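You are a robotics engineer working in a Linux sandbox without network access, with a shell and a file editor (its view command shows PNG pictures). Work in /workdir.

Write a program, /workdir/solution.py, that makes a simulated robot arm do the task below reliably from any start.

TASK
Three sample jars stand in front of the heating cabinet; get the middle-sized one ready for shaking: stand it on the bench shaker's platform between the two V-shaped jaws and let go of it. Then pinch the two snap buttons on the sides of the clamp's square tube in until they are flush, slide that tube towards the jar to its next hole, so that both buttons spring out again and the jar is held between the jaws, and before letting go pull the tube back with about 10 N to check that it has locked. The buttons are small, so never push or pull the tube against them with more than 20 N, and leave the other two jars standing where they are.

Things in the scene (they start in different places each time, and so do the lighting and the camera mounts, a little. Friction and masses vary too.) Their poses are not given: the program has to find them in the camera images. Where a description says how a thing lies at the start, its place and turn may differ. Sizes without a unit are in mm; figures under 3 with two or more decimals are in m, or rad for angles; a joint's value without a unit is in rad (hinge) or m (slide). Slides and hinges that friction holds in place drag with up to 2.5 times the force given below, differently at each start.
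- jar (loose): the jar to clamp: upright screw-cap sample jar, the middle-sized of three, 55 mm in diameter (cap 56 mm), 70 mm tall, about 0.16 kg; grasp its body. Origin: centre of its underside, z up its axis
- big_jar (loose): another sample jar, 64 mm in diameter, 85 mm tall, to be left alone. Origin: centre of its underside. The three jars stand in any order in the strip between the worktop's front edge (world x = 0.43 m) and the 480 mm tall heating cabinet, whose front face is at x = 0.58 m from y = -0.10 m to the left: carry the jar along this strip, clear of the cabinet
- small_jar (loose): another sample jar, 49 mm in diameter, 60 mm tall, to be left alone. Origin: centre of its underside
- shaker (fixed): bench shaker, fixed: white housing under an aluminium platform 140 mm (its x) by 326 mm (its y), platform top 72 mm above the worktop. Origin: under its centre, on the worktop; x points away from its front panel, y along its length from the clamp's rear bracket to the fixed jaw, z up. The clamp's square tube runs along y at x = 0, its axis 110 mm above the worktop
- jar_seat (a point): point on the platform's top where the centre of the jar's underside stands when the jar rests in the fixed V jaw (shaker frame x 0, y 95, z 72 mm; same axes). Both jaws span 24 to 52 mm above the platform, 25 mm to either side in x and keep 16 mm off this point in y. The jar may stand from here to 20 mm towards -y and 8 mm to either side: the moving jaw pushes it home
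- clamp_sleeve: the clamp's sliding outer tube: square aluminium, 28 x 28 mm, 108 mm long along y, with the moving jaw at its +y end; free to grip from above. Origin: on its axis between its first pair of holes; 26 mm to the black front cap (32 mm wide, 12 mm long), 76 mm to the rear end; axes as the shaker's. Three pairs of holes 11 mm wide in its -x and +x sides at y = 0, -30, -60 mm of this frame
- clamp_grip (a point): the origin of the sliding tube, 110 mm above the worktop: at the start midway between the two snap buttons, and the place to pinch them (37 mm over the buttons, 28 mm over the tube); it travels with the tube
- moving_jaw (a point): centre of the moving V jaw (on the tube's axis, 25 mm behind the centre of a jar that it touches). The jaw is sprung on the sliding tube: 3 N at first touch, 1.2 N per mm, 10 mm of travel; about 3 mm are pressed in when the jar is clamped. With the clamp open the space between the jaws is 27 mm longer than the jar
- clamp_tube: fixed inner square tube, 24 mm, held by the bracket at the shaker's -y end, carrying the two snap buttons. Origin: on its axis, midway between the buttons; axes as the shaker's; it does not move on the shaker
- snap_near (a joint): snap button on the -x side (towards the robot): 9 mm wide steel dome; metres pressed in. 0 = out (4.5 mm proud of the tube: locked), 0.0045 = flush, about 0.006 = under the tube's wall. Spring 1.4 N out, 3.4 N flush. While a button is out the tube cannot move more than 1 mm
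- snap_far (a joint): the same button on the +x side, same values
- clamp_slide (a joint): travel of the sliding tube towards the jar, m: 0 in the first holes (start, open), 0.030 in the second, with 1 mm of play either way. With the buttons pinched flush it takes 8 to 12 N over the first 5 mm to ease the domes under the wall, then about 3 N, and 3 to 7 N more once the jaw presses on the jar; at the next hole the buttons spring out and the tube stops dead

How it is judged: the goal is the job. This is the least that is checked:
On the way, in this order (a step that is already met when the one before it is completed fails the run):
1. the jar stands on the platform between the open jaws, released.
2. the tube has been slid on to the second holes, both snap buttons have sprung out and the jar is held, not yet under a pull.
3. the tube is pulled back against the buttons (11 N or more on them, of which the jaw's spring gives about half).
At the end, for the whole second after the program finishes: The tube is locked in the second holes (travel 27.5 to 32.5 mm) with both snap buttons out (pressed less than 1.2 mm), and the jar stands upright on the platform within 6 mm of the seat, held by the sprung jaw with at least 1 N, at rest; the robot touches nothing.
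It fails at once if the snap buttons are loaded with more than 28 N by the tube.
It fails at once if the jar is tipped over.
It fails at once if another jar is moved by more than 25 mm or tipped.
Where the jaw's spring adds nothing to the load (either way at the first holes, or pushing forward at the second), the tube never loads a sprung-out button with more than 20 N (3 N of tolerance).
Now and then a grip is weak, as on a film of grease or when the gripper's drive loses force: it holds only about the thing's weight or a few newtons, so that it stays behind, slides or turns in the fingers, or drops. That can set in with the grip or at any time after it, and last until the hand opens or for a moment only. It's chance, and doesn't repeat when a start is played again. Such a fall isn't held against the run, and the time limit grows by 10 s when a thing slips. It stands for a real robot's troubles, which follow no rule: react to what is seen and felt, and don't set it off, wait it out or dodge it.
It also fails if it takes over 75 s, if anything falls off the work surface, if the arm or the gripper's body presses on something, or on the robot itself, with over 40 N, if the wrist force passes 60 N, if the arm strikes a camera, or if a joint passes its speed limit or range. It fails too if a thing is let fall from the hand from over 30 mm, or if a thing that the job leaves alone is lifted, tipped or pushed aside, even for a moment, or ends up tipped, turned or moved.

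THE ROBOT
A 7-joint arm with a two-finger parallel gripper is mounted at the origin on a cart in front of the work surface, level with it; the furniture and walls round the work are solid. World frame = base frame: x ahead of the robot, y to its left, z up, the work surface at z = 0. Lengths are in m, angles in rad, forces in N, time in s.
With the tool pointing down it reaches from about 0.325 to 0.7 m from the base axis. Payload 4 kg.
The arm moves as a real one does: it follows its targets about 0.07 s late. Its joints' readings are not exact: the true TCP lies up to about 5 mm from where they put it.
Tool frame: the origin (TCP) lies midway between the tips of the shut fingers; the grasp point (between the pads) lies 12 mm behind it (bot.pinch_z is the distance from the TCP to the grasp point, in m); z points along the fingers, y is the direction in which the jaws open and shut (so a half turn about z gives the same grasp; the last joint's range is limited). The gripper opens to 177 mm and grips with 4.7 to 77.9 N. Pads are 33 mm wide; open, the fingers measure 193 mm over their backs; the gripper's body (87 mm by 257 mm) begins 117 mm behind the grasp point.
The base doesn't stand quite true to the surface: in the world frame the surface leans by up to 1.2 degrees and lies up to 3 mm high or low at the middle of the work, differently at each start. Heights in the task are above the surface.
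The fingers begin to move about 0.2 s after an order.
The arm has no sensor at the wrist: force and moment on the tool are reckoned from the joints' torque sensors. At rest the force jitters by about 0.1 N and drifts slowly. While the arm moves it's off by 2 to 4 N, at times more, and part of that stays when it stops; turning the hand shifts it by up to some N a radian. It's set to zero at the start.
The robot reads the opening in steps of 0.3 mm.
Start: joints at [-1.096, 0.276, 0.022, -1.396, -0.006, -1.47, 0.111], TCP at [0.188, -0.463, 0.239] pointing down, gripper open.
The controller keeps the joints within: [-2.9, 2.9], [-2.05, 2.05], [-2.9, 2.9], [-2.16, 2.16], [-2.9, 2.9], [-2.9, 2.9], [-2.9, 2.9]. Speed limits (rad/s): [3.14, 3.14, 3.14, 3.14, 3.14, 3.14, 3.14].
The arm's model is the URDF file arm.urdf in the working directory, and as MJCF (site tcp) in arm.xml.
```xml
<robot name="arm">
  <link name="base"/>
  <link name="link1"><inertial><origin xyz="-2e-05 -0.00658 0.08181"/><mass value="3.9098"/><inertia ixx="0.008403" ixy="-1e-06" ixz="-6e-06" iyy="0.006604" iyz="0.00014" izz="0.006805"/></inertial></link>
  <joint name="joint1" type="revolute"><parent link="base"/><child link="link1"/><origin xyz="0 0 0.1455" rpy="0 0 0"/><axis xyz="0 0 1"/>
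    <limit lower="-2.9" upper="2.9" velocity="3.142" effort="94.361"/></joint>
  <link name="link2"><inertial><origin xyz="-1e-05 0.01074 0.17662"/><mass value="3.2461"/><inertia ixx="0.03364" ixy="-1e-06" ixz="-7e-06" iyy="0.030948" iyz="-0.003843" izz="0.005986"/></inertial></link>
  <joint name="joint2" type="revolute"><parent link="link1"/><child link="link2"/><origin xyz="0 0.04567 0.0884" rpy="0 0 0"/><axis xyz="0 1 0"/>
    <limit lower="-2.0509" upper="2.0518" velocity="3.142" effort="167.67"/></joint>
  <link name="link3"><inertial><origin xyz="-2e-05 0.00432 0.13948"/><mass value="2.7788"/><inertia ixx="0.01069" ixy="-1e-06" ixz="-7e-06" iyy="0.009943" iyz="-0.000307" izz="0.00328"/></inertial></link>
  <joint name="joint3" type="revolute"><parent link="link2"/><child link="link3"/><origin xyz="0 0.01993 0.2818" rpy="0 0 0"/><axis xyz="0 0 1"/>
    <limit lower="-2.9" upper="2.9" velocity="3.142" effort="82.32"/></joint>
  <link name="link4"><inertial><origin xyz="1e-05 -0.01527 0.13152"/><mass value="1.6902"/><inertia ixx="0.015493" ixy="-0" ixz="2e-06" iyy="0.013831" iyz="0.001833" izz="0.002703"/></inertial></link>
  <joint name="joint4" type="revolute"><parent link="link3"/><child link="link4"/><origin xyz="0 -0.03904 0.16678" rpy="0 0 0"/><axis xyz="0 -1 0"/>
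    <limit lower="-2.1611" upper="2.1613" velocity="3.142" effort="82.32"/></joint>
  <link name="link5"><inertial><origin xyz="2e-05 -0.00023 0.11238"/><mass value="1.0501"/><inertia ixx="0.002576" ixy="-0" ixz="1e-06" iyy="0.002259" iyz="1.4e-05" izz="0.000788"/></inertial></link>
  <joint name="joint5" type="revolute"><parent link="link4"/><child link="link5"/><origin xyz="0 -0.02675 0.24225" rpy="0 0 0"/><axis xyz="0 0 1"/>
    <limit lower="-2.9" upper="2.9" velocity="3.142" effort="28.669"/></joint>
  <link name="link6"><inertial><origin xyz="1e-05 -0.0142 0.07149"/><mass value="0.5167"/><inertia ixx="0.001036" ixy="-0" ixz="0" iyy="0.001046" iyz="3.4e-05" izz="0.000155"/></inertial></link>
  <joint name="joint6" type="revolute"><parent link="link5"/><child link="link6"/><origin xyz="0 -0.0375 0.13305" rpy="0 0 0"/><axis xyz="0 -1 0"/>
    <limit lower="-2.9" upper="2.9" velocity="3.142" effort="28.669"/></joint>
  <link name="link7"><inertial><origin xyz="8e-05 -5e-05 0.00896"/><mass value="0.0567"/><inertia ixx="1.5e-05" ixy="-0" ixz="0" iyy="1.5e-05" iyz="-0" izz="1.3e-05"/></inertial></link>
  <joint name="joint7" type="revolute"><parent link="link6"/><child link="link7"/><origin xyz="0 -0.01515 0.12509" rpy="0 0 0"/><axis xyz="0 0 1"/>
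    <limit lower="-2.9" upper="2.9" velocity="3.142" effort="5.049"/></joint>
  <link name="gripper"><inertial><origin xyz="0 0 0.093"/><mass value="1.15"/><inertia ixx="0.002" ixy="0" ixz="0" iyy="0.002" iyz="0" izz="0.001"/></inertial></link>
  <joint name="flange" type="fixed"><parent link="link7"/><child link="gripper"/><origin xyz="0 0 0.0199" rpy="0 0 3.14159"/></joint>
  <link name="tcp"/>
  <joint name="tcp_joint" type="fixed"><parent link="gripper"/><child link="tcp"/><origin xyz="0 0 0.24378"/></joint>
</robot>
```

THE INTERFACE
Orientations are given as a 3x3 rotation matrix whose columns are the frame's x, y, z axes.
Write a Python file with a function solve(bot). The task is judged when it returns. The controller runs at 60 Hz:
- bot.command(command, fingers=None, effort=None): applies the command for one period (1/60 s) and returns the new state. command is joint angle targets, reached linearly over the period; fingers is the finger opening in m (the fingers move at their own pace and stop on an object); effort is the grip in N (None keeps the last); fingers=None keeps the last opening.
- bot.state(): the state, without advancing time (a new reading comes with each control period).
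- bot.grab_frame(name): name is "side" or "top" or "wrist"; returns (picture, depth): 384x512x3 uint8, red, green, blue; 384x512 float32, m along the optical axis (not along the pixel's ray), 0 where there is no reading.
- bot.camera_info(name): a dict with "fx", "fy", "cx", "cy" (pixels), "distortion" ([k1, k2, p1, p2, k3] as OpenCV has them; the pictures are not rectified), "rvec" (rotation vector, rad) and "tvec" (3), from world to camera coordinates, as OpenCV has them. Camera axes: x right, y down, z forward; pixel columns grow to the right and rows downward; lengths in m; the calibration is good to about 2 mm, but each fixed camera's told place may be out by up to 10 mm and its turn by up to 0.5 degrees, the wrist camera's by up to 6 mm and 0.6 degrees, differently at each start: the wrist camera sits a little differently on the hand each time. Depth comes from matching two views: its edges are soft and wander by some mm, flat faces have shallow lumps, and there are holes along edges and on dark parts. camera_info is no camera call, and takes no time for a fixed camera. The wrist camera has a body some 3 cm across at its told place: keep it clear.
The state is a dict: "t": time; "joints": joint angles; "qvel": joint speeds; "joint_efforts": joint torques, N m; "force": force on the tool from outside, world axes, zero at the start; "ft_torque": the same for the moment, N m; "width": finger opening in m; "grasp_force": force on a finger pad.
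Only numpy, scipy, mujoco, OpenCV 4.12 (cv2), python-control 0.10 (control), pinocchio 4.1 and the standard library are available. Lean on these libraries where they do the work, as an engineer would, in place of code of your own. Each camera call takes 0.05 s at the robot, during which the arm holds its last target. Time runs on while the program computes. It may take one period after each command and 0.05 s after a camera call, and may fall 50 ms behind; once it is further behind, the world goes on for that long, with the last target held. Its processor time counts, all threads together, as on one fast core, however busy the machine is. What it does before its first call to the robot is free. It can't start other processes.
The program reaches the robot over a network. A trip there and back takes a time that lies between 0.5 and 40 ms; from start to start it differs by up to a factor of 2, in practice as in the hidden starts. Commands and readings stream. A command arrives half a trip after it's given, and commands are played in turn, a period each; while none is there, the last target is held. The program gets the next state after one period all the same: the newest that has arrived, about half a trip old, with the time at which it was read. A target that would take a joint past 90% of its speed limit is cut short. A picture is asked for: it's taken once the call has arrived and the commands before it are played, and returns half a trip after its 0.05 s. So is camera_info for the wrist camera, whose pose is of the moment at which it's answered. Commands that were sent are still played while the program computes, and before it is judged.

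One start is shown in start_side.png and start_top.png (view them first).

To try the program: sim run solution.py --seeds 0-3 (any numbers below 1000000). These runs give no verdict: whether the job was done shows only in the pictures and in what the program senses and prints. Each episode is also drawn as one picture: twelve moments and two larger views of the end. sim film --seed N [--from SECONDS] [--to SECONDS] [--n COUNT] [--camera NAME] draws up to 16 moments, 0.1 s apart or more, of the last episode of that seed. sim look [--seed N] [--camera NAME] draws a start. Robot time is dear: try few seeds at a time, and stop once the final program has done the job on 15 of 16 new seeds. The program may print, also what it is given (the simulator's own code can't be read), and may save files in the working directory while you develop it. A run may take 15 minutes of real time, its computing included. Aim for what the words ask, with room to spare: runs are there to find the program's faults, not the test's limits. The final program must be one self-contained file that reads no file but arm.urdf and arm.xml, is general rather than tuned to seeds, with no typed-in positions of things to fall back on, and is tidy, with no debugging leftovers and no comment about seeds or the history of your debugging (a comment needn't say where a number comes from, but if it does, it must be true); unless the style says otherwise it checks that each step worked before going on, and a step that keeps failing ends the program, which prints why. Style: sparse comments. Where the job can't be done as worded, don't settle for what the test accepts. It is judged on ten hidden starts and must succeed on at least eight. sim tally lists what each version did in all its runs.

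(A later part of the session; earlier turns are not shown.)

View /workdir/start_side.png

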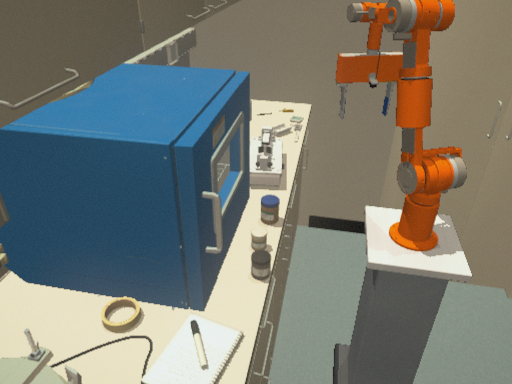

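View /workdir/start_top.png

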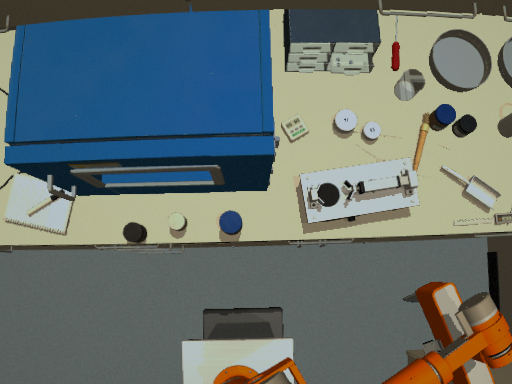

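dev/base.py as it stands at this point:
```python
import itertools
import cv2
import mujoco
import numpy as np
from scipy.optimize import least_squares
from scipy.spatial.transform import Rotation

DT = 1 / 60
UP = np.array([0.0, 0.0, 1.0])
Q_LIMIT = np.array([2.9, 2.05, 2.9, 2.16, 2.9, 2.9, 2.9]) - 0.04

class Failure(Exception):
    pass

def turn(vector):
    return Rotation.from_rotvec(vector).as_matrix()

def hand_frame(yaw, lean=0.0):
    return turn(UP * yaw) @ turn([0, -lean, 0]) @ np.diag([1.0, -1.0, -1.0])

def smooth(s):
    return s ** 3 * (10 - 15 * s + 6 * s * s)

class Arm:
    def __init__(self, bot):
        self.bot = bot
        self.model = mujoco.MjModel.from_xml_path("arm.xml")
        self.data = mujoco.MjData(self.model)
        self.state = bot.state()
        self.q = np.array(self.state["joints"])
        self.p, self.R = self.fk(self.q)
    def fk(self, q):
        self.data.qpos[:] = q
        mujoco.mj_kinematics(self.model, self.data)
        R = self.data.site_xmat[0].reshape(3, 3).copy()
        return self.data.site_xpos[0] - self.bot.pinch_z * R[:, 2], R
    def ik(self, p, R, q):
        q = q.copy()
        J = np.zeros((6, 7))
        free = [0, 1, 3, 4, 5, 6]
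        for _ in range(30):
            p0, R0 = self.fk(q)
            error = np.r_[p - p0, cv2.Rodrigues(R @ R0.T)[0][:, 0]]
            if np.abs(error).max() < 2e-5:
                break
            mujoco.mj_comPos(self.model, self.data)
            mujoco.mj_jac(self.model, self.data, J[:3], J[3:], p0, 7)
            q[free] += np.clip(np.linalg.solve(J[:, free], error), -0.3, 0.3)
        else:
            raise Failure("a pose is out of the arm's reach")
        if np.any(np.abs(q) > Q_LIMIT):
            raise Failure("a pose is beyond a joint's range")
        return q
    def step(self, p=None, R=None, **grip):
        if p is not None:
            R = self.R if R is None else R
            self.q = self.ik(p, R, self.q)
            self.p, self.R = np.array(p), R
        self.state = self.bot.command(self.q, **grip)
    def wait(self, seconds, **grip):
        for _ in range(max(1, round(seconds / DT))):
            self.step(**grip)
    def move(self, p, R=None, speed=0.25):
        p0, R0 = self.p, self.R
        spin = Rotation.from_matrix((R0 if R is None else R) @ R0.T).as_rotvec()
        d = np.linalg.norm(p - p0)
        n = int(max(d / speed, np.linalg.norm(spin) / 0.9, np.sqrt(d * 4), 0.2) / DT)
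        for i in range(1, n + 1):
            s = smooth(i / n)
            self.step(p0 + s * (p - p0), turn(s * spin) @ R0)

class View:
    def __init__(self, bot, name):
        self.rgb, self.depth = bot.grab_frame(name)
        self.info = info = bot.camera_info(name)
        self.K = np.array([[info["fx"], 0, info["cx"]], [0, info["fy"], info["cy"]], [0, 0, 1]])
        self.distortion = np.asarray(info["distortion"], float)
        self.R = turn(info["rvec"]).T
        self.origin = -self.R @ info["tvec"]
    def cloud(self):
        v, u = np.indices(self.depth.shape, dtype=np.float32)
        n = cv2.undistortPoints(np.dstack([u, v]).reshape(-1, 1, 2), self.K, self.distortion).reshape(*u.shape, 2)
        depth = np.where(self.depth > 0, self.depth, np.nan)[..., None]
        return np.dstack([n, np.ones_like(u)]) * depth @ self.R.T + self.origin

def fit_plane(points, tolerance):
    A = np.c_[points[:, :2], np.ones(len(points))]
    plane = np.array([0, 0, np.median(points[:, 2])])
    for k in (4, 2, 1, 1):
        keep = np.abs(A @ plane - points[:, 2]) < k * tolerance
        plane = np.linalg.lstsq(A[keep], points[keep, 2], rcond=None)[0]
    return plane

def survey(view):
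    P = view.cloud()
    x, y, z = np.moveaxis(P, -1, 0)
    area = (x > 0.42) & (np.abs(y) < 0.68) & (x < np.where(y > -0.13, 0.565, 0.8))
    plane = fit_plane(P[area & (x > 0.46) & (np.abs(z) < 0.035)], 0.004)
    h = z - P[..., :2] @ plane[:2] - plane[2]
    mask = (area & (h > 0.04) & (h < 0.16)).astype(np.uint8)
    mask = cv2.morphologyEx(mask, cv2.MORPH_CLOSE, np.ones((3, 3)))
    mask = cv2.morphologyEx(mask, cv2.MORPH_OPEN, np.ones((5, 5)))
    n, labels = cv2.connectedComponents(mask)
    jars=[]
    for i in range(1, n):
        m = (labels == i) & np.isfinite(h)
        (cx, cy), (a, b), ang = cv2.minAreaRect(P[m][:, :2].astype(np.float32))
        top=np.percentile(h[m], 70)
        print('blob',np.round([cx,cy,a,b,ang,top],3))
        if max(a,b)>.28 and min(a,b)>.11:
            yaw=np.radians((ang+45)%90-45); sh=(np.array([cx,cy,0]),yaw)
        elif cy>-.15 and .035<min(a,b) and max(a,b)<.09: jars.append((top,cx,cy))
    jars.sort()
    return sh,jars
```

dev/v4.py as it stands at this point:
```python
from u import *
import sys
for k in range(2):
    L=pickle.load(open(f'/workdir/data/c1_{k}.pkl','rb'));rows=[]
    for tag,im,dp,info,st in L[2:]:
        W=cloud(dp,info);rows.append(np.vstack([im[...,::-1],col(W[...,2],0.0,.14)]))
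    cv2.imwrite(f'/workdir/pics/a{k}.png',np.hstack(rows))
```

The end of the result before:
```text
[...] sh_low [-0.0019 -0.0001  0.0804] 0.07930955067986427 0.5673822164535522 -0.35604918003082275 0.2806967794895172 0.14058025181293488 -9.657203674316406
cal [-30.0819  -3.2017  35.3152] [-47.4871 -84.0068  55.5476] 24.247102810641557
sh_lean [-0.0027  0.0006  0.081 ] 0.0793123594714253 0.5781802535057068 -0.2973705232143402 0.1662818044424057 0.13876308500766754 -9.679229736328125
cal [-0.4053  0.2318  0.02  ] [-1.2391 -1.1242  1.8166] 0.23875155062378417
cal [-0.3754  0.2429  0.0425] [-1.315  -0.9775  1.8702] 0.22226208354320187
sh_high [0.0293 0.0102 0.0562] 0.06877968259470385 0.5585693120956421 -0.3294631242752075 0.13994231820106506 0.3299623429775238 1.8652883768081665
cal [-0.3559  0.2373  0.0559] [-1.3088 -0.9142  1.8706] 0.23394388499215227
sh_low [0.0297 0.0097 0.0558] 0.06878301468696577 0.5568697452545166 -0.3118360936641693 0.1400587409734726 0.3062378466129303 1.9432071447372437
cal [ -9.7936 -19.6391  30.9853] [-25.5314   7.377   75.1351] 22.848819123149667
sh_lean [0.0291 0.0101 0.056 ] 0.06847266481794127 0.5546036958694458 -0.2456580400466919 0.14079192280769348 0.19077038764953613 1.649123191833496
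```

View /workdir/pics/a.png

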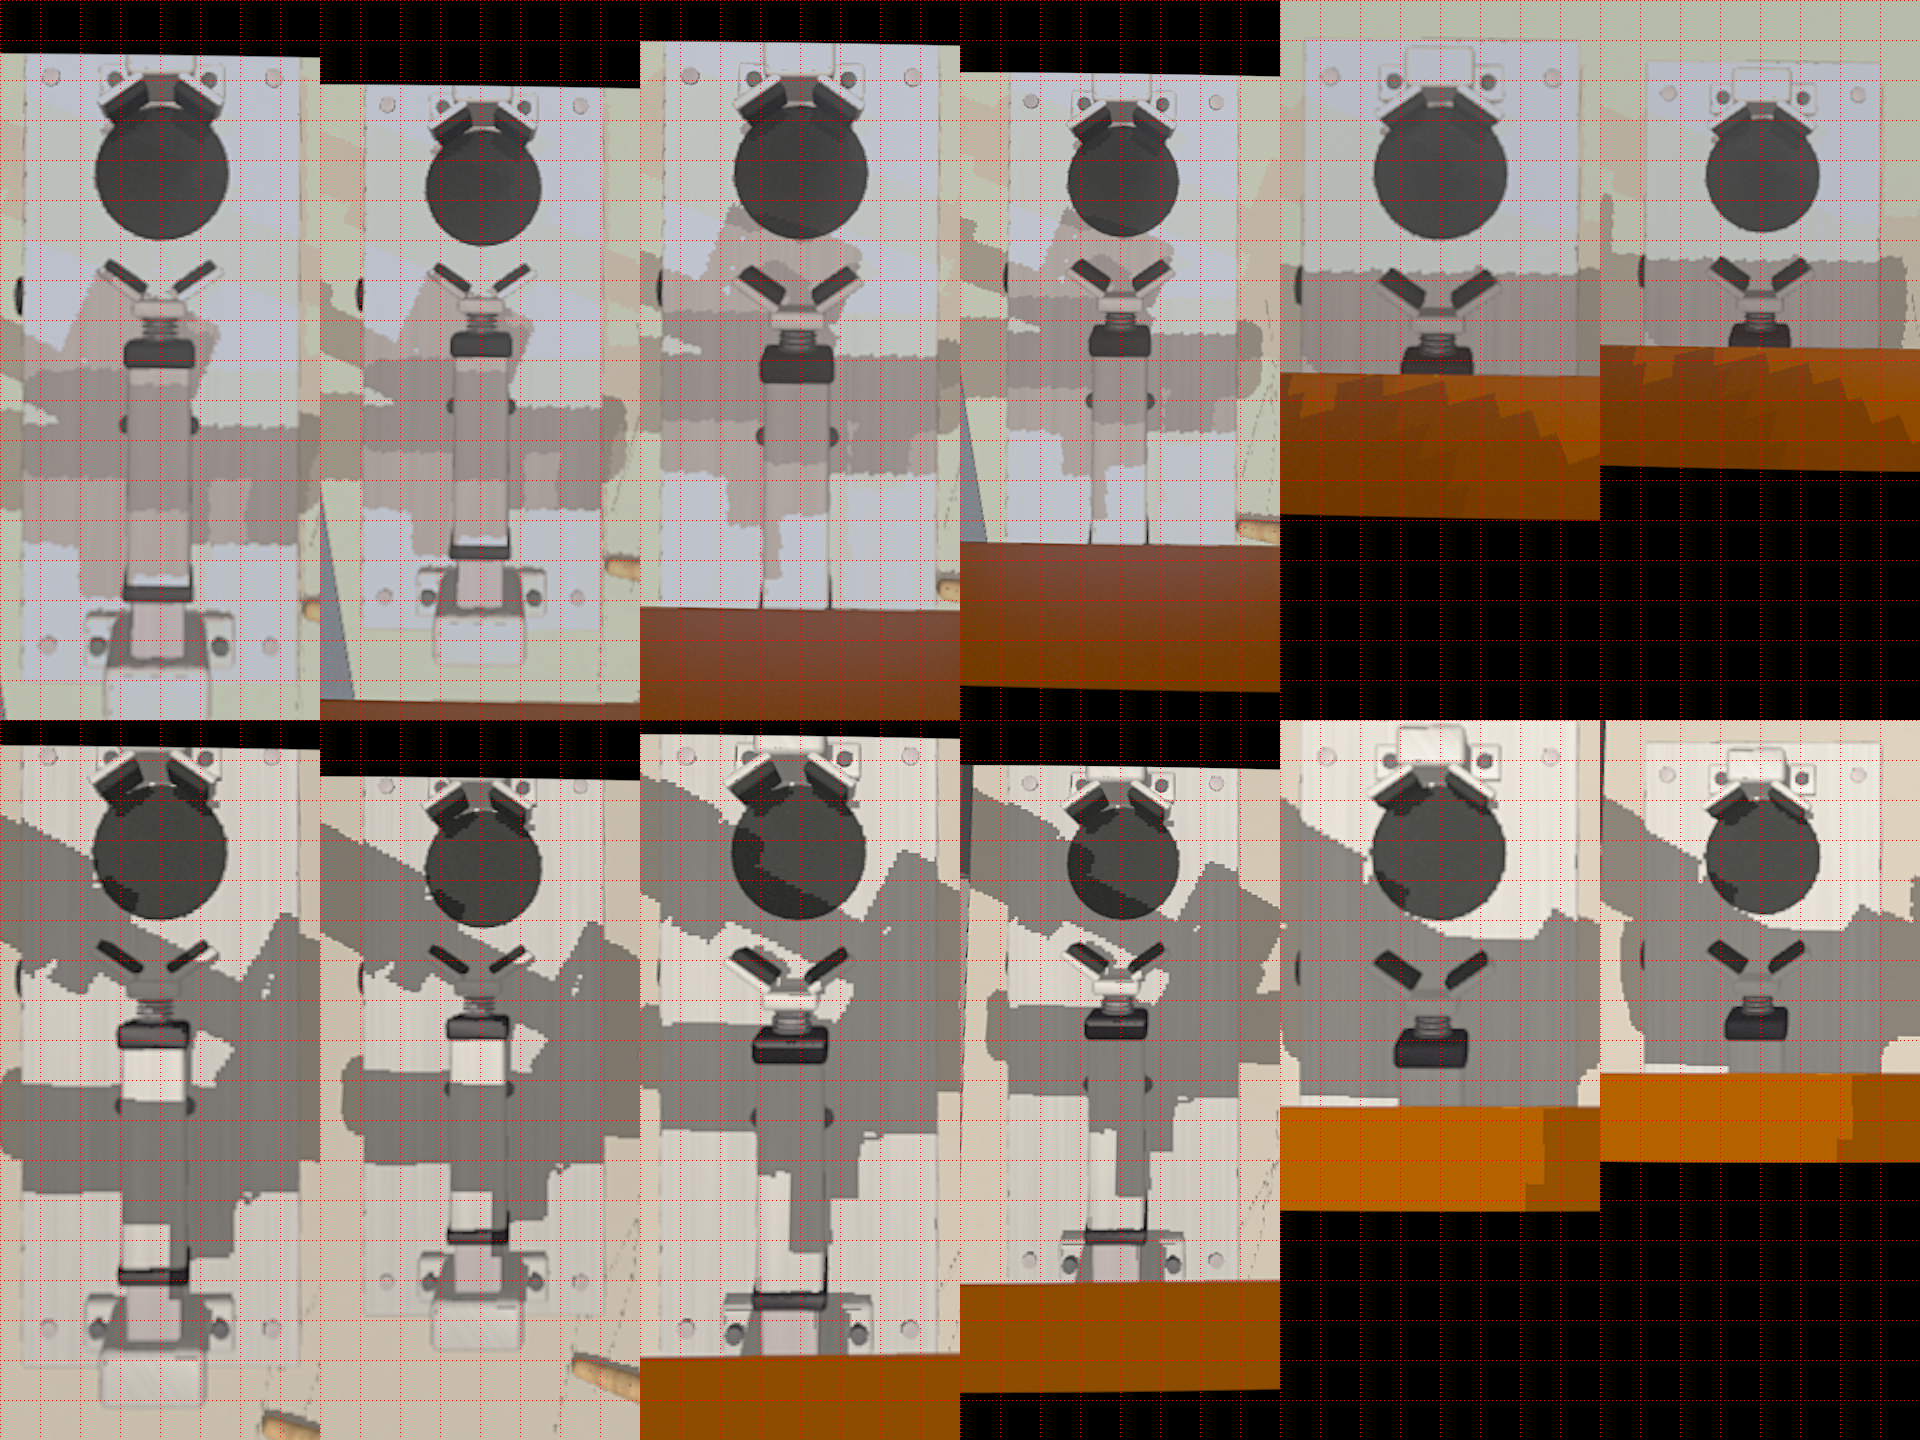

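```bash
cd /workdir; cat > solution.py <<'E'
"""Stand the middle-sized jar on the shaker, close the snap-button clamp and test its lock."""
import itertools

import cv2
import mujoco
import numpy as np
from scipy.optimize import least_squares
from scipy.spatial.transform import Rotation

DT = 1 / 60
X, Y, Z = np.eye(3)
JOINT_LIMIT = np.array([2.9, 2.05, 2.9, 2.16, 2.9, 2.9, 2.9]) - 0.03

JAR_HEIGHT, CAP_RADIUS = 0.070, 0.028
PLATFORM_HEIGHT, PLATFORM_SIZE = 0.072, (0.140, 0.326)
CABINET_FRONT, CABINET_SIDE = 0.58, -0.10

# The clamp's frame has the shaker's axes and its origin at the jar's seat.
SEAT_Y = 0.095
MAT_RADIUS = 0.033
BUTTONS = np.array([0.0, -0.117, 0.038])
SET_DOWN = np.array([0.0, -0.009, 0.0])
STROKE = 0.030

# The blue face of a finger pad, in the tool frame.
PAD_X, PAD_Z, PAD_THICKNESS = (-0.015, 0.015), (-0.0767, -0.0038), 0.0021

GRASP_HEIGHT = 0.028
JAR_GRIP, TUBE_GRIP = 35.0, 50.0
PUSH_LIMIT, PULL = 17.0, 10.5


class Failure(Exception):
    """A step did not work."""


def turn(vector):
    return Rotation.from_rotvec(vector).as_matrix()


def hand_frame(yaw, lean=0.0):
    """Fingers down, camera on the side given by yaw, hand leaning away from that side."""
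    return turn(Z * yaw) @ turn(-Y * lean) @ np.diag([1.0, -1.0, -1.0])


class Frame:
    def __init__(self, origin, axes):
        self.origin, self.axes = np.asarray(origin, float), axes

    def world(self, points):
        return np.asarray(points) @ self.axes.T + self.origin

    def local(self, points):
        return (np.asarray(points) - self.origin) @ self.axes


def fit_surface(points, near, tolerance):
    """Frame on the nearly level plane that most points lie on, above or below `near`."""
    if len(points) < 100:
        raise Failure("too few depth readings on a surface")
    A = np.c_[points[:, :2] - near[:2], np.ones(len(points))]
    plane = np.array([0, 0, np.median(points[:, 2])])
    for k in (6, 3, 2, 1, 1):
        keep = np.abs(A @ plane - points[:, 2]) < k * tolerance
        plane = np.linalg.lstsq(A[keep], points[keep, 2], rcond=None)[0]
    tilt = Rotation.align_vectors([[-plane[0], -plane[1], 1.0]], [Z])[0]
    return Frame([near[0], near[1], plane[2]], tilt.as_matrix())


class View:
    """One picture with its depth; `mount` corrects the camera's told pose."""

    rays = {}

    def __init__(self, bot, name, mount=None):
        self.rgb, self.depth = bot.grab_frame(name)
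        info = bot.camera_info(name)
        self.K = np.array([[info["fx"], 0, info["cx"]], [0, info["fy"], info["cy"]], [0, 0, 1]])
        self.distortion = np.asarray(info["distortion"], float)
        axes = turn(np.ravel(info["rvec"])).T
        self.camera = Frame(-axes @ np.ravel(info["tvec"]), axes)
        if mount is not None:
            self.camera = Frame(self.camera.world(mount.origin), axes @ mount.axes)
        if name not in self.rays:
            v, u = np.indices(self.depth.shape)
            flat = self.normalise(np.c_[u.ravel(), v.ravel()]).reshape(*u.shape, 2)
            self.rays[name] = np.dstack([flat, np.ones(u.shape)])
        depth = np.where(self.depth > 0, self.depth, np.nan)
        self.points = self.camera.world(self.rays[name] * depth[..., None])

    def normalise(self, pixels):
        return cv2.undistortPoints(np.float64(pixels)[:, None], self.K, self.distortion)[:, 0]

    def sample(self, image, frame, xs, ys, z):
        """The image as it lies on the plane z of `frame`: rows along ys, columns along xs."""
        x, y = np.meshgrid(xs, ys)
        p = self.camera.local(frame.world(np.dstack([x, y, np.full_like(x, z)])))
        flat = p[..., :2] / p[..., 2:]
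        r2 = (flat ** 2).sum(-1, keepdims=True)
        flat *= 1 + r2 * (self.distortion[0] + r2 * self.distortion[1])
        uv = np.float32(flat * np.diag(self.K)[:2] + self.K[:2, 2])
        return cv2.remap(np.float32(image), uv, None, cv2.INTER_LINEAR, borderMode=cv2.BORDER_REPLICATE)

    def find_dark(self, frame, centre, reach, inside, outside):
        """Where near `centre` a shape is darkest against its border, and by what log ratio."""
        pitch, half = 0.0005, 80
        x, y = np.meshgrid(*2 * [np.arange(-half, half + 1) * pitch])
        dark, light = inside(x, y), outside(x, y)
        template = np.float32(light / light.sum() - dark / dark.sum())
        xs, ys = (c + np.arange(-n, n + 1) * pitch for c, n in zip(centre, half + np.int32(np.array(reach) / pitch)))
        image = self.sample(np.log(self.rgb.mean(2) + 8), frame, xs, ys, centre[2])
        _, contrast, _, (i, j) = cv2.minMaxLoc(cv2.matchTemplate(image, template, cv2.TM_CCORR))
        return np.array([xs[i + half], ys[j + half], centre[2]]), contrast


def calibrate_mount(view, tool, width):
    """Correction to the wrist camera's told pose, from the outlines of the two blue pads."""
    red, _, blue = np.moveaxis(np.float32(view.rgb), -1, 0)
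    blueness = (blue - red) / (blue + red + 10)
    seen = tool.local(view.points)
    boxes, outlines = [], []
    for side in (-1, 1):
        faces = side * width / 2, side * (width / 2 + PAD_THICKNESS)
        box = np.array(list(itertools.product(PAD_X, faces, PAD_Z)))
        boxes.append(view.camera.local(tool.world(box)))
        core = np.all(np.abs(seen - box.mean(0)) < [0.008, 0.010, 0.028], axis=-1)
        if core.sum() < 100:
            raise Failure("the wrist camera does not see the finger pads")
        around = cv2.dilate(np.uint8(core), np.ones((61, 61))) > 0
        behind = blueness[around & (view.depth > 0.3)]
        level = 0.55 * np.median(blueness[core]) + 0.45 * np.percentile(behind, 80)
        mask = cv2.resize(blueness * around, None, fx=4, fy=4) > level
        contours, _ = cv2.findContours(np.uint8(mask), cv2.RETR_EXTERNAL, cv2.CHAIN_APPROX_NONE)
        outlines.append(view.normalise((max(contours, key=cv2.contourArea)[::6, 0] + 0.5) / 4 - 0.5))

    def misfit(x):
        pixels = []
        for box, outline in zip(boxes, outlines):
            corners = Frame(x[3:], turn(x[:3])).local(box)
            corners = corners[:, :2] / corners[:, 2:]
            hull = corners[cv2.convexHull(np.float32(corners), returnPoints=False)[:, 0]]
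            normals = (np.roll(hull, -1, 0) - hull)[:, ::-1] * [1, -1]
            normals /= np.linalg.norm(normals, axis=1, keepdims=True)
            pixels.append((outline @ normals.T - (hull * normals).sum(1)).max(1) * view.K[0, 0])
        return np.concatenate(pixels + [x[:3] / 0.004, x[3:] / 0.003])

    fit = least_squares(misfit, np.zeros(6), loss="soft_l1", f_scale=0.5, x_scale=0.001, max_nfev=40)
    print("cal", np.degrees(fit.x[:3]).round(2), (fit.x[3:] * 1e3).round(1), np.percentile(np.abs(fit.fun), 80))  # DEV
    if np.percentile(np.abs(fit.fun), 80) > 1.0 or np.linalg.norm(fit.x[3:]) > 0.014:
        raise Failure("the finger pads' outlines do not fit")
    return Frame(fit.x[3:], turn(fit.x[:3]))


def survey(view):
    """Things standing on the worktop, from above: (centre on the worktop, sizes, yaw, height)."""
    x, y, z = np.moveaxis(view.points, -1, 0)
    far_edge = np.where(y > CABINET_SIDE - 0.035, CABINET_FRONT - 0.018, 0.78)
    area = (x > 0.41) & (x < far_edge) & (np.abs(y) < 0.66)
    table = fit_surface(view.points[area & (x > 0.46) & (np.abs(z) < 0.035)], np.zeros(2), 0.003)
    height = table.local(view.points)[..., 2]
    mask = np.uint8(area & (height > 0.035) & (height < 0.16))
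    mask = cv2.morphologyEx(mask, cv2.MORPH_CLOSE, np.ones((3, 3)))
    count, labels = cv2.connectedComponents(cv2.morphologyEx(mask, cv2.MORPH_OPEN, np.ones((5, 5))))
    things = []
    for label in range(1, count):
        blob = (labels == label) & np.isfinite(height)
        if blob.sum() > 30:
            centre, sizes, angle = cv2.minAreaRect(np.float32(view.points[blob][:, :2]))
            yaw = np.radians((angle + 45) % 90 - 45)
            things.append((np.r_[centre, 0.0], sorted(sizes), yaw, np.percentile(height[blob], 70)))
    print([(c[:2].round(3).tolist(), np.round(s, 3).tolist(), round(float(h), 3)) for c, s, _, h in things])  # DEV
    return things


def pick_out_shaker(things):
    for centre, sizes, yaw, _ in things:
        if np.allclose(sizes, PLATFORM_SIZE, atol=0.05):
            return Frame(centre + PLATFORM_HEIGHT * Z, turn(yaw * Z))
    raise Failure("the shaker is not in the top camera's picture")


def pick_out_jars(things):
    """Centres of the small, the middle-sized and the big jar."""
    jars = [(height, centre) for centre, sizes, _, height in things
            if centre[1] > CABINET_SIDE - 0.04 and 0.025 < sizes[0] and sizes[1] < 0.09 and 0.045 < height < 0.10]
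    if len(jars) != 3:
        raise Failure(f"{len(jars)} jars seen in front of the cabinet, not three")
    return [centre for _, centre in sorted(jars, key=lambda jar: jar[0])]


def locate_clamp(view, rough):
    """The clamp's frame, from the platform's face and long edges and the round mat on the seat."""
    p = np.abs(rough.local(view.points))
    plane = fit_surface(view.points[np.all(p < [0.055, 0.14, 0.02], axis=-1)], rough.origin, 0.0012)
    frame = Frame(plane.origin, plane.axes @ rough.axes)
    height = frame.local(view.points)[..., 2]
    xs, ys = np.arange(-0.11, 0.11, 0.001), np.arange(-0.11, 0.12, 0.002)
    high = view.sample((height > -0.012) & (height < 0.07), frame, xs, ys, 0.0) > 0.5
    high = cv2.morphologyEx(np.uint8(high), cv2.MORPH_CLOSE, np.ones((1, 5))) > 0
    middle = len(xs) // 2
    left = xs[middle - 30 - np.argmin(high[:, middle - 30::-1], axis=1)]
    right = xs[middle + 30 + np.argmin(high[:, middle + 30:], axis=1)]
    good = np.abs(right - left - PLATFORM_SIZE[0]) < 0.006
    if good.sum() < 30:
        raise Failure("the platform's edges are not seen")
    slope, offset = np.polyfit(ys[good], (left + right)[good] / 2, 1)
    frame = Frame(frame.world(offset * X), frame.axes @ turn(-np.arctan(slope) * Z))
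    seat, contrast = view.find_dark(
        frame, SEAT_Y * Y, (0.004, 0.035),
        lambda x, y: (np.abs(np.hypot(x, y) - MAT_RADIUS + 0.0015) < 0.0015) & (y < 0.015),
        lambda x, y: (np.abs(np.hypot(x, y) - MAT_RADIUS - 0.0015) < 0.0015) & (y < 0.015))
    print("clamp", good.sum(), np.median(right - left), slope, offset, seat, contrast)  # DEV
    if contrast < 0.3:
        raise Failure("the mat on the platform is not seen")
    return Frame(frame.world(seat), frame.axes)


def locate_sleeve(view, clamp):
    """The sliding tube's origin in the clamp's frame, from the rear edge of its black cap."""
    to_edge = np.array([0.0, 0.026, 0.015])
    edge, contrast = view.find_dark(
        clamp, BUTTONS + to_edge + STROKE / 2 * Y, (0.005, 0.021),
        lambda x, y: (np.abs(x) < 0.015) & (y > 0) & (y < 0.009),
        lambda x, y: ((np.abs(x) < 0.013) & (y < 0) & (y > -0.009))
        | ((np.abs(np.abs(x) - 0.020) < 0.003) & (y > 0) & (y < 0.009)))
    print("sleeve", ((edge - to_edge - BUTTONS) * 1e3).round(1), round(contrast, 2))  # DEV
    if contrast < 0.3:
        raise Failure("the sliding tube's cap is not seen")
    return edge - to_edge


def locate_jar(view, expected, slack, tool=None, width=0.0):
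    """Frame at the middle-sized jar's underside, from its cap; None if it is not where expected."""
    p = expected.local(view.points)
    usable = np.isfinite(view.points[..., 2])
    if tool is not None:
        held = tool.local(view.points)
        usable &= (np.abs(held[..., 1]) < width / 2 - 0.003) & (held[..., 2] > -0.11)
    radius = np.hypot(p[..., 0], p[..., 1])
    usable &= (radius < CAP_RADIUS + slack + 0.005) & (np.abs(p[..., 2] - JAR_HEIGHT) < slack)
    core = usable & (radius < 0.018)
    if core.sum() < 150:
        return None
    usable &= np.abs(p[..., 2] - np.percentile(p[core][:, 2], 70)) < 0.008
    _, labels = cv2.connectedComponents(cv2.morphologyEx(np.uint8(usable), cv2.MORPH_CLOSE, np.ones((5, 5))))
    cap = usable & (labels == np.bincount(labels[core & usable]).argmax())
    middle = np.median(view.points[cap], axis=0)
    top = fit_surface(view.points[cap & (np.linalg.norm(view.points - middle, axis=-1) < 0.021)], middle, 0.0012)
    q = top.local(view.points[cap])
    (cx, cy), r = cv2.minEnclosingCircle(np.float32(q[np.abs(q[:, 2]) < 0.004, :2]))
    jar = Frame(top.world([cx, cy, -JAR_HEIGHT]), top.axes)
    print("jar", (expected.local(top.world([cx, cy, 0])) * 1e3).round(1), round(r * 1e3, 1), cap.sum(), np.degrees(expected.axes.T @ top.axes[:, 2])[:2].round(1))  # DEV
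    return jar if abs(r - CAP_RADIUS) < 0.005 else None


class Arm:
    """Moves the grasp point; `p` and `R` are its commanded pose."""

    def __init__(self, bot):
        self.bot = bot
        self.model = mujoco.MjModel.from_xml_path("arm.xml")
        self.data = mujoco.MjData(self.model)
        self.state = bot.state()
        self.q = np.array(self.state["joints"])
        self.p, self.R = self.forward(self.q)
        self.mount = None

    def forward(self, q):
        self.data.qpos[:] = q
        mujoco.mj_kinematics(self.model, self.data)
        R = self.data.site_xmat[0].reshape(3, 3).copy()
        return self.data.site_xpos[0] - self.bot.pinch_z * R[:, 2], R

    def inverse(self, p, R):
        q, J, moving = self.q.copy(), np.zeros((6, 7)), [0, 1, 3, 4, 5, 6]
        for _ in range(20):
            p_now, R_now = self.forward(q)
            error = np.r_[p - p_now, Rotation.from_matrix(R @ R_now.T).as_rotvec()]
            if np.abs(error).max() < 1e-5 and np.all(np.abs(q) < JOINT_LIMIT):
                return q
            mujoco.mj_comPos(self.model, self.data)
            mujoco.mj_jac(self.model, self.data, J[:3], J[3:], p_now, self.model.site_bodyid[0])
            q[moving] += np.linalg.solve(J[:, moving], error)
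        raise Failure("a pose is out of the arm's reach")

    @property
    def tool(self):
        p, R = self.forward(self.state["joints"])
        return Frame(p + self.bot.pinch_z * R[:, 2], R)

    @property
    def width(self):
        return self.state["width"]

    def step(self, p=None, R=None, **grip):
        if p is not None:
            R = self.R if R is None else R
            self.q, self.p, self.R = self.inverse(p, R), p, R
        self.state = self.bot.command(self.q, **grip)

    def wait(self, seconds):
        """Holds still; returns the mean force on the tool over the last third of the time."""
        forces = []
        for _ in range(round(seconds / DT)):
            self.step()
            forces.append(self.state["force"])
        return np.mean(forces[len(forces) * 2 // 3:], axis=0)

    def move(self, p, R=None, speed=0.25):
        p0, R0 = self.p, self.R
        spin = Rotation.from_matrix((R0 if R is None else R) @ R0.T).as_rotvec()
        distance = np.linalg.norm(p - p0)
        seconds = max(distance / speed, np.linalg.norm(spin) / 0.9, 2.4 * np.sqrt(distance), 0.2)
        for s in np.linspace(0, 1, round(seconds / DT) + 1)[1:]:
            s = s ** 3 * (10 - 15 * s + 6 * s * s)
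            self.step(p0 + s * (p - p0), turn(s * spin) @ R0)

    def fingers(self, opening, effort=None):
        """Orders an opening and waits until the fingers have stopped."""
        self.step(fingers=opening, effort=effort)
        self.wait(0.3)
        widths = []
        while len(widths) < 8 or (np.ptp(widths[-8:]) > 0.0004 and len(widths) < 180):
            self.step()
            widths.append(self.width)

    def look(self):
        self.wait(0.25)
        return View(self.bot, "wrist", self.mount)


def solve(bot):
    arm = Arm(bot)
    things = survey(View(bot, "top"))
    rough, jars = pick_out_shaker(things), pick_out_jars(things)
    arm.mount = calibrate_mount(arm.look(), arm.tool, arm.width)
    arm.move(rough.world([-0.08, -0.02, 0.19]), hand_frame(0.3))
    arm.move(rough.world([0.0, -0.01, 0.17]), rough.axes @ hand_frame(np.pi / 2))
    view = arm.look()
    clamp = locate_clamp(view, rough)
    locate_sleeve(view, clamp)
    guess = jars[1]
    lean = np.arcsin((guess[0] - 0.385) / 0.377)
    arm.step(fingers=0.11)
    arm.move(np.array([guess[0], -0.22, 0.19]), hand_frame(0, lean))
    arm.move(guess + [-0.01, 0, 0.14])
    view = arm.look()
    p = view.points
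    table = fit_surface(p[(np.abs(p[..., 2]) < 0.02) & (p[..., 0] > 0.445) & (p[..., 0] < 0.56) & (np.abs(p[..., 1] - guess[1]) < 0.15)], guess, 0.0012)
    print("table", table.origin, table.axes[:, 2], clamp.axes[:, 2])
    jar = locate_jar(view, table, 0.025)
    base = table.local(jar.world(JAR_HEIGHT * Z)) * [1, 1, 0]
    arm.step(fingers=0.076)
    R = table.axes @ hand_frame(0, lean)
    arm.move(table.world(base + 0.105 * Z), R)
    arm.move(table.world(base + GRASP_HEIGHT * Z))
    arm.fingers(0.0, JAR_GRIP)
    print("width", arm.width, arm.state["grasp_force"])

    def held():
        view = arm.look()
        up = arm.R @ R.T @ table.axes
        return locate_jar(view, Frame(arm.p - GRASP_HEIGHT * up[:, 2], up), 0.03, arm.tool, arm.width)
    held()
    arm.move(arm.p + 0.02 * Z)
    held()
    arm.move(table.world(base + (GRASP_HEIGHT + 0.11) * Z))
    arm.move(np.array([arm.p[0], -0.15, clamp.origin[2] + 0.07 + GRASP_HEIGHT]))
    arm.move(clamp.world(SET_DOWN + (0.07 + GRASP_HEIGHT) * Z), clamp.axes @ hand_frame(np.pi / 2, lean))
    held()
    arm.move(clamp.world(SET_DOWN + (0.008 + GRASP_HEIGHT) * Z))
    f = []
    for i in range(80):
        arm.step(arm.p - 0.012 * DT * clamp.axes[:, 2])
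        f.append(arm.state["force"][2])
        if i > 18 and f[-1] - np.mean(f[10:18]) > 4:
            break
    print("down", clamp.local(arm.p))
    arm.wait(0.3)
    arm.fingers(0.08)
    arm.move(arm.p + 0.075 * Z)
    arm.step(fingers=0.056)
    arm.move(clamp.world(BUTTONS + [0, 0.02, 0.07]), clamp.axes @ hand_frame(np.pi / 2))
    view = arm.look()
    locate_jar(view, Frame(clamp.world(SET_DOWN), clamp.axes), 0.02)
    sleeve = locate_sleeve(view, clamp)
    arm.move(clamp.world(sleeve + 0.04 * Z))
    arm.move(clamp.world(sleeve - 0.003 * Z))
    locate_sleeve(arm.look(), clamp)
    along = clamp.axes[:, 1]
    for direction in (1, -1, 1, -1):
        for _ in range(45):
            arm.step(arm.p + direction * 0.008 * DT * along)
        arm.wait(0.4)
    zero = arm.wait(0.3)
    arm.fingers(0.0, 15)
    print("pinch", arm.width, (arm.wait(0.3) - zero) @ clamp.axes)
    for _ in range(50):
        arm.step(arm.p + clamp.axes[:, 0] * np.clip(((arm.state["force"] - zero) @ clamp.axes[:, 0]) * 0.0003, -0.004, 0.004) * DT)
    arm.fingers(0.0, TUBE_GRIP)
    print("pinch", arm.width, (arm.wait(0.3) - zero) @ clamp.axes)
    start = arm.p
    while (arm.p - start) @ along < 0.035 and (arm.state["force"] - zero) @ along < PUSH_LIMIT:
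        arm.step(arm.p + 0.008 * DT * along)
    print("slid", (arm.p - start) @ along)
    locate_sleeve(arm.look(), clamp)
    start = arm.p
    while (arm.p - start) @ along > -0.008 and (arm.state["force"] - zero) @ along < PULL:
        arm.step(arm.p - 0.003 * DT * along)
    arm.wait(0.5)
    locate_sleeve(arm.look(), clamp)
    arm.fingers(0.056)
    arm.move(arm.p + 0.06 * Z)
    view = arm.look()
    locate_sleeve(view, clamp)
    locate_jar(view, clamp, 0.02)
E
python - <<'E'
s=open('/workdir/solution.py').read()
s=s.replace('and (arm.state["force"] - zero) @ along < PUSH_LIMIT','and (zero - arm.state["force"]) @ along < PUSH_LIMIT')
open('/workdir/solution.py','w').write(s)
E
cat > dev/wrap.py <<'E'

_solve = solve
def solve(bot):
    import pickle, os, traceback
    class B:
        pinch_z = bot.pinch_z
        def __init__(s): s.log=[]; s.frames=[]
        def state(s): return bot.state()
        def command(s,q,fingers=None,effort=None):
            st=bot.command(q,fingers=fingers,effort=effort); s.log.append((np.array(q),fingers,effort,st)); return st
        def grab_frame(s,n):
            s.f=bot.grab_frame(n); return s.f
        def camera_info(s,n):
            i=bot.camera_info(n); s.frames.append((n,s.f[0],s.f[1],i,bot.state())); return i
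    b=B()
    try: _solve(b)
    except Exception: print(traceback.format_exc())
    k=len([f for f in os.listdir('/workdir/data') if f.startswith('r')])
    name=f'/workdir/data/r{k}_{os.getpid()}.pkl'; print('log',name)
    pickle.dump((b.log,b.frames),open(name,'wb'))
E
cat > dev/go.sh <<'E'
cd /workdir; cat solution.py dev/wrap.py > dev/logged.py; sim run dev/logged.py --seeds $1
E
sh dev/go.sh 5
```

```text
seed 5: ran (37.33 s, 0.19 s of it while the program computed)
  peaks (forces smoothed over 0.04 s; joint_speed as a share of its limit): {'wrist_N': 12.78, 'joint_speed': 0.6}
  printed:
    [([0.76, -0.629], [0.042, 0.06], 0.079), ([0.562, -0.361], [0.158, 0.331], 0.079), ([0.465, -0.004], [0.054, 0.055], 0.083), ([0.464, 0.157], [0.047, 0.052], 0.067), ([0.467, 0.293], [0.04, 0.044], 0.056)]
    cal [ 0.07  0.08 -0.22] [-1.6  5.4 -1.6] 0.3337720388800696
    clamp 110 0.13900000000000012 -0.014921903269513556 0.005573069577087265 [-0.0005  0.101   0.    ] 1.626657485961914
    sleeve [ 0.5 -1.5  0. ] 1.6
    table [0.46363705 0.157059   0.0012058 ] [-0.00286839 -0.02605272  0.99965646] [-0.00841051 -0.02135405  0.9997366 ]
    jar [-1.4  3.1 70.7] 26.7 2423 [-0.1 -0.3]
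    width 0.054944 34.99993180856109
    jar [-0.7 -0.  71.3] 28.1 6576 [-0. -0.]
    jar [-1.7  0.3 70.7] 28.1 6694 [0.1 0.1]
    jar [-0.5 -0.2 71.1] 28.5 6363 [-0.   0.2]
    down [ 1.1991357e-15 -9.0000000e-03  2.6600000e-02]
    jar [ 1.3 -0.9 70.3] 27.8 4192 [ 0.4 -0.1]
    sleeve [-1. -2.  0.] 1.87
    sleeve [-0.5 -2.5  0. ] 1.56
    pinch 0.028016 [ 0.2036913   0.20712239 -0.24322666]
    pinch 0.028016 [ 0.70635402  0.15511842 -0.54687977]
    slid 0.03506666666666002
    sleeve [-0.5 27.   0. ] 1.58
    sleeve [-0.5 26.5  0. ] 1.57
    sleeve [-0.5 27.   0. ] 1.61
    jar [-0.1  0.9 70.9] 28.2 5191 [0.1 0. ]
    log /workdir/data/r0_1224.pkl
seed 5 drawn, picture: /workdir/pics/film_6_5.png
1 run
```

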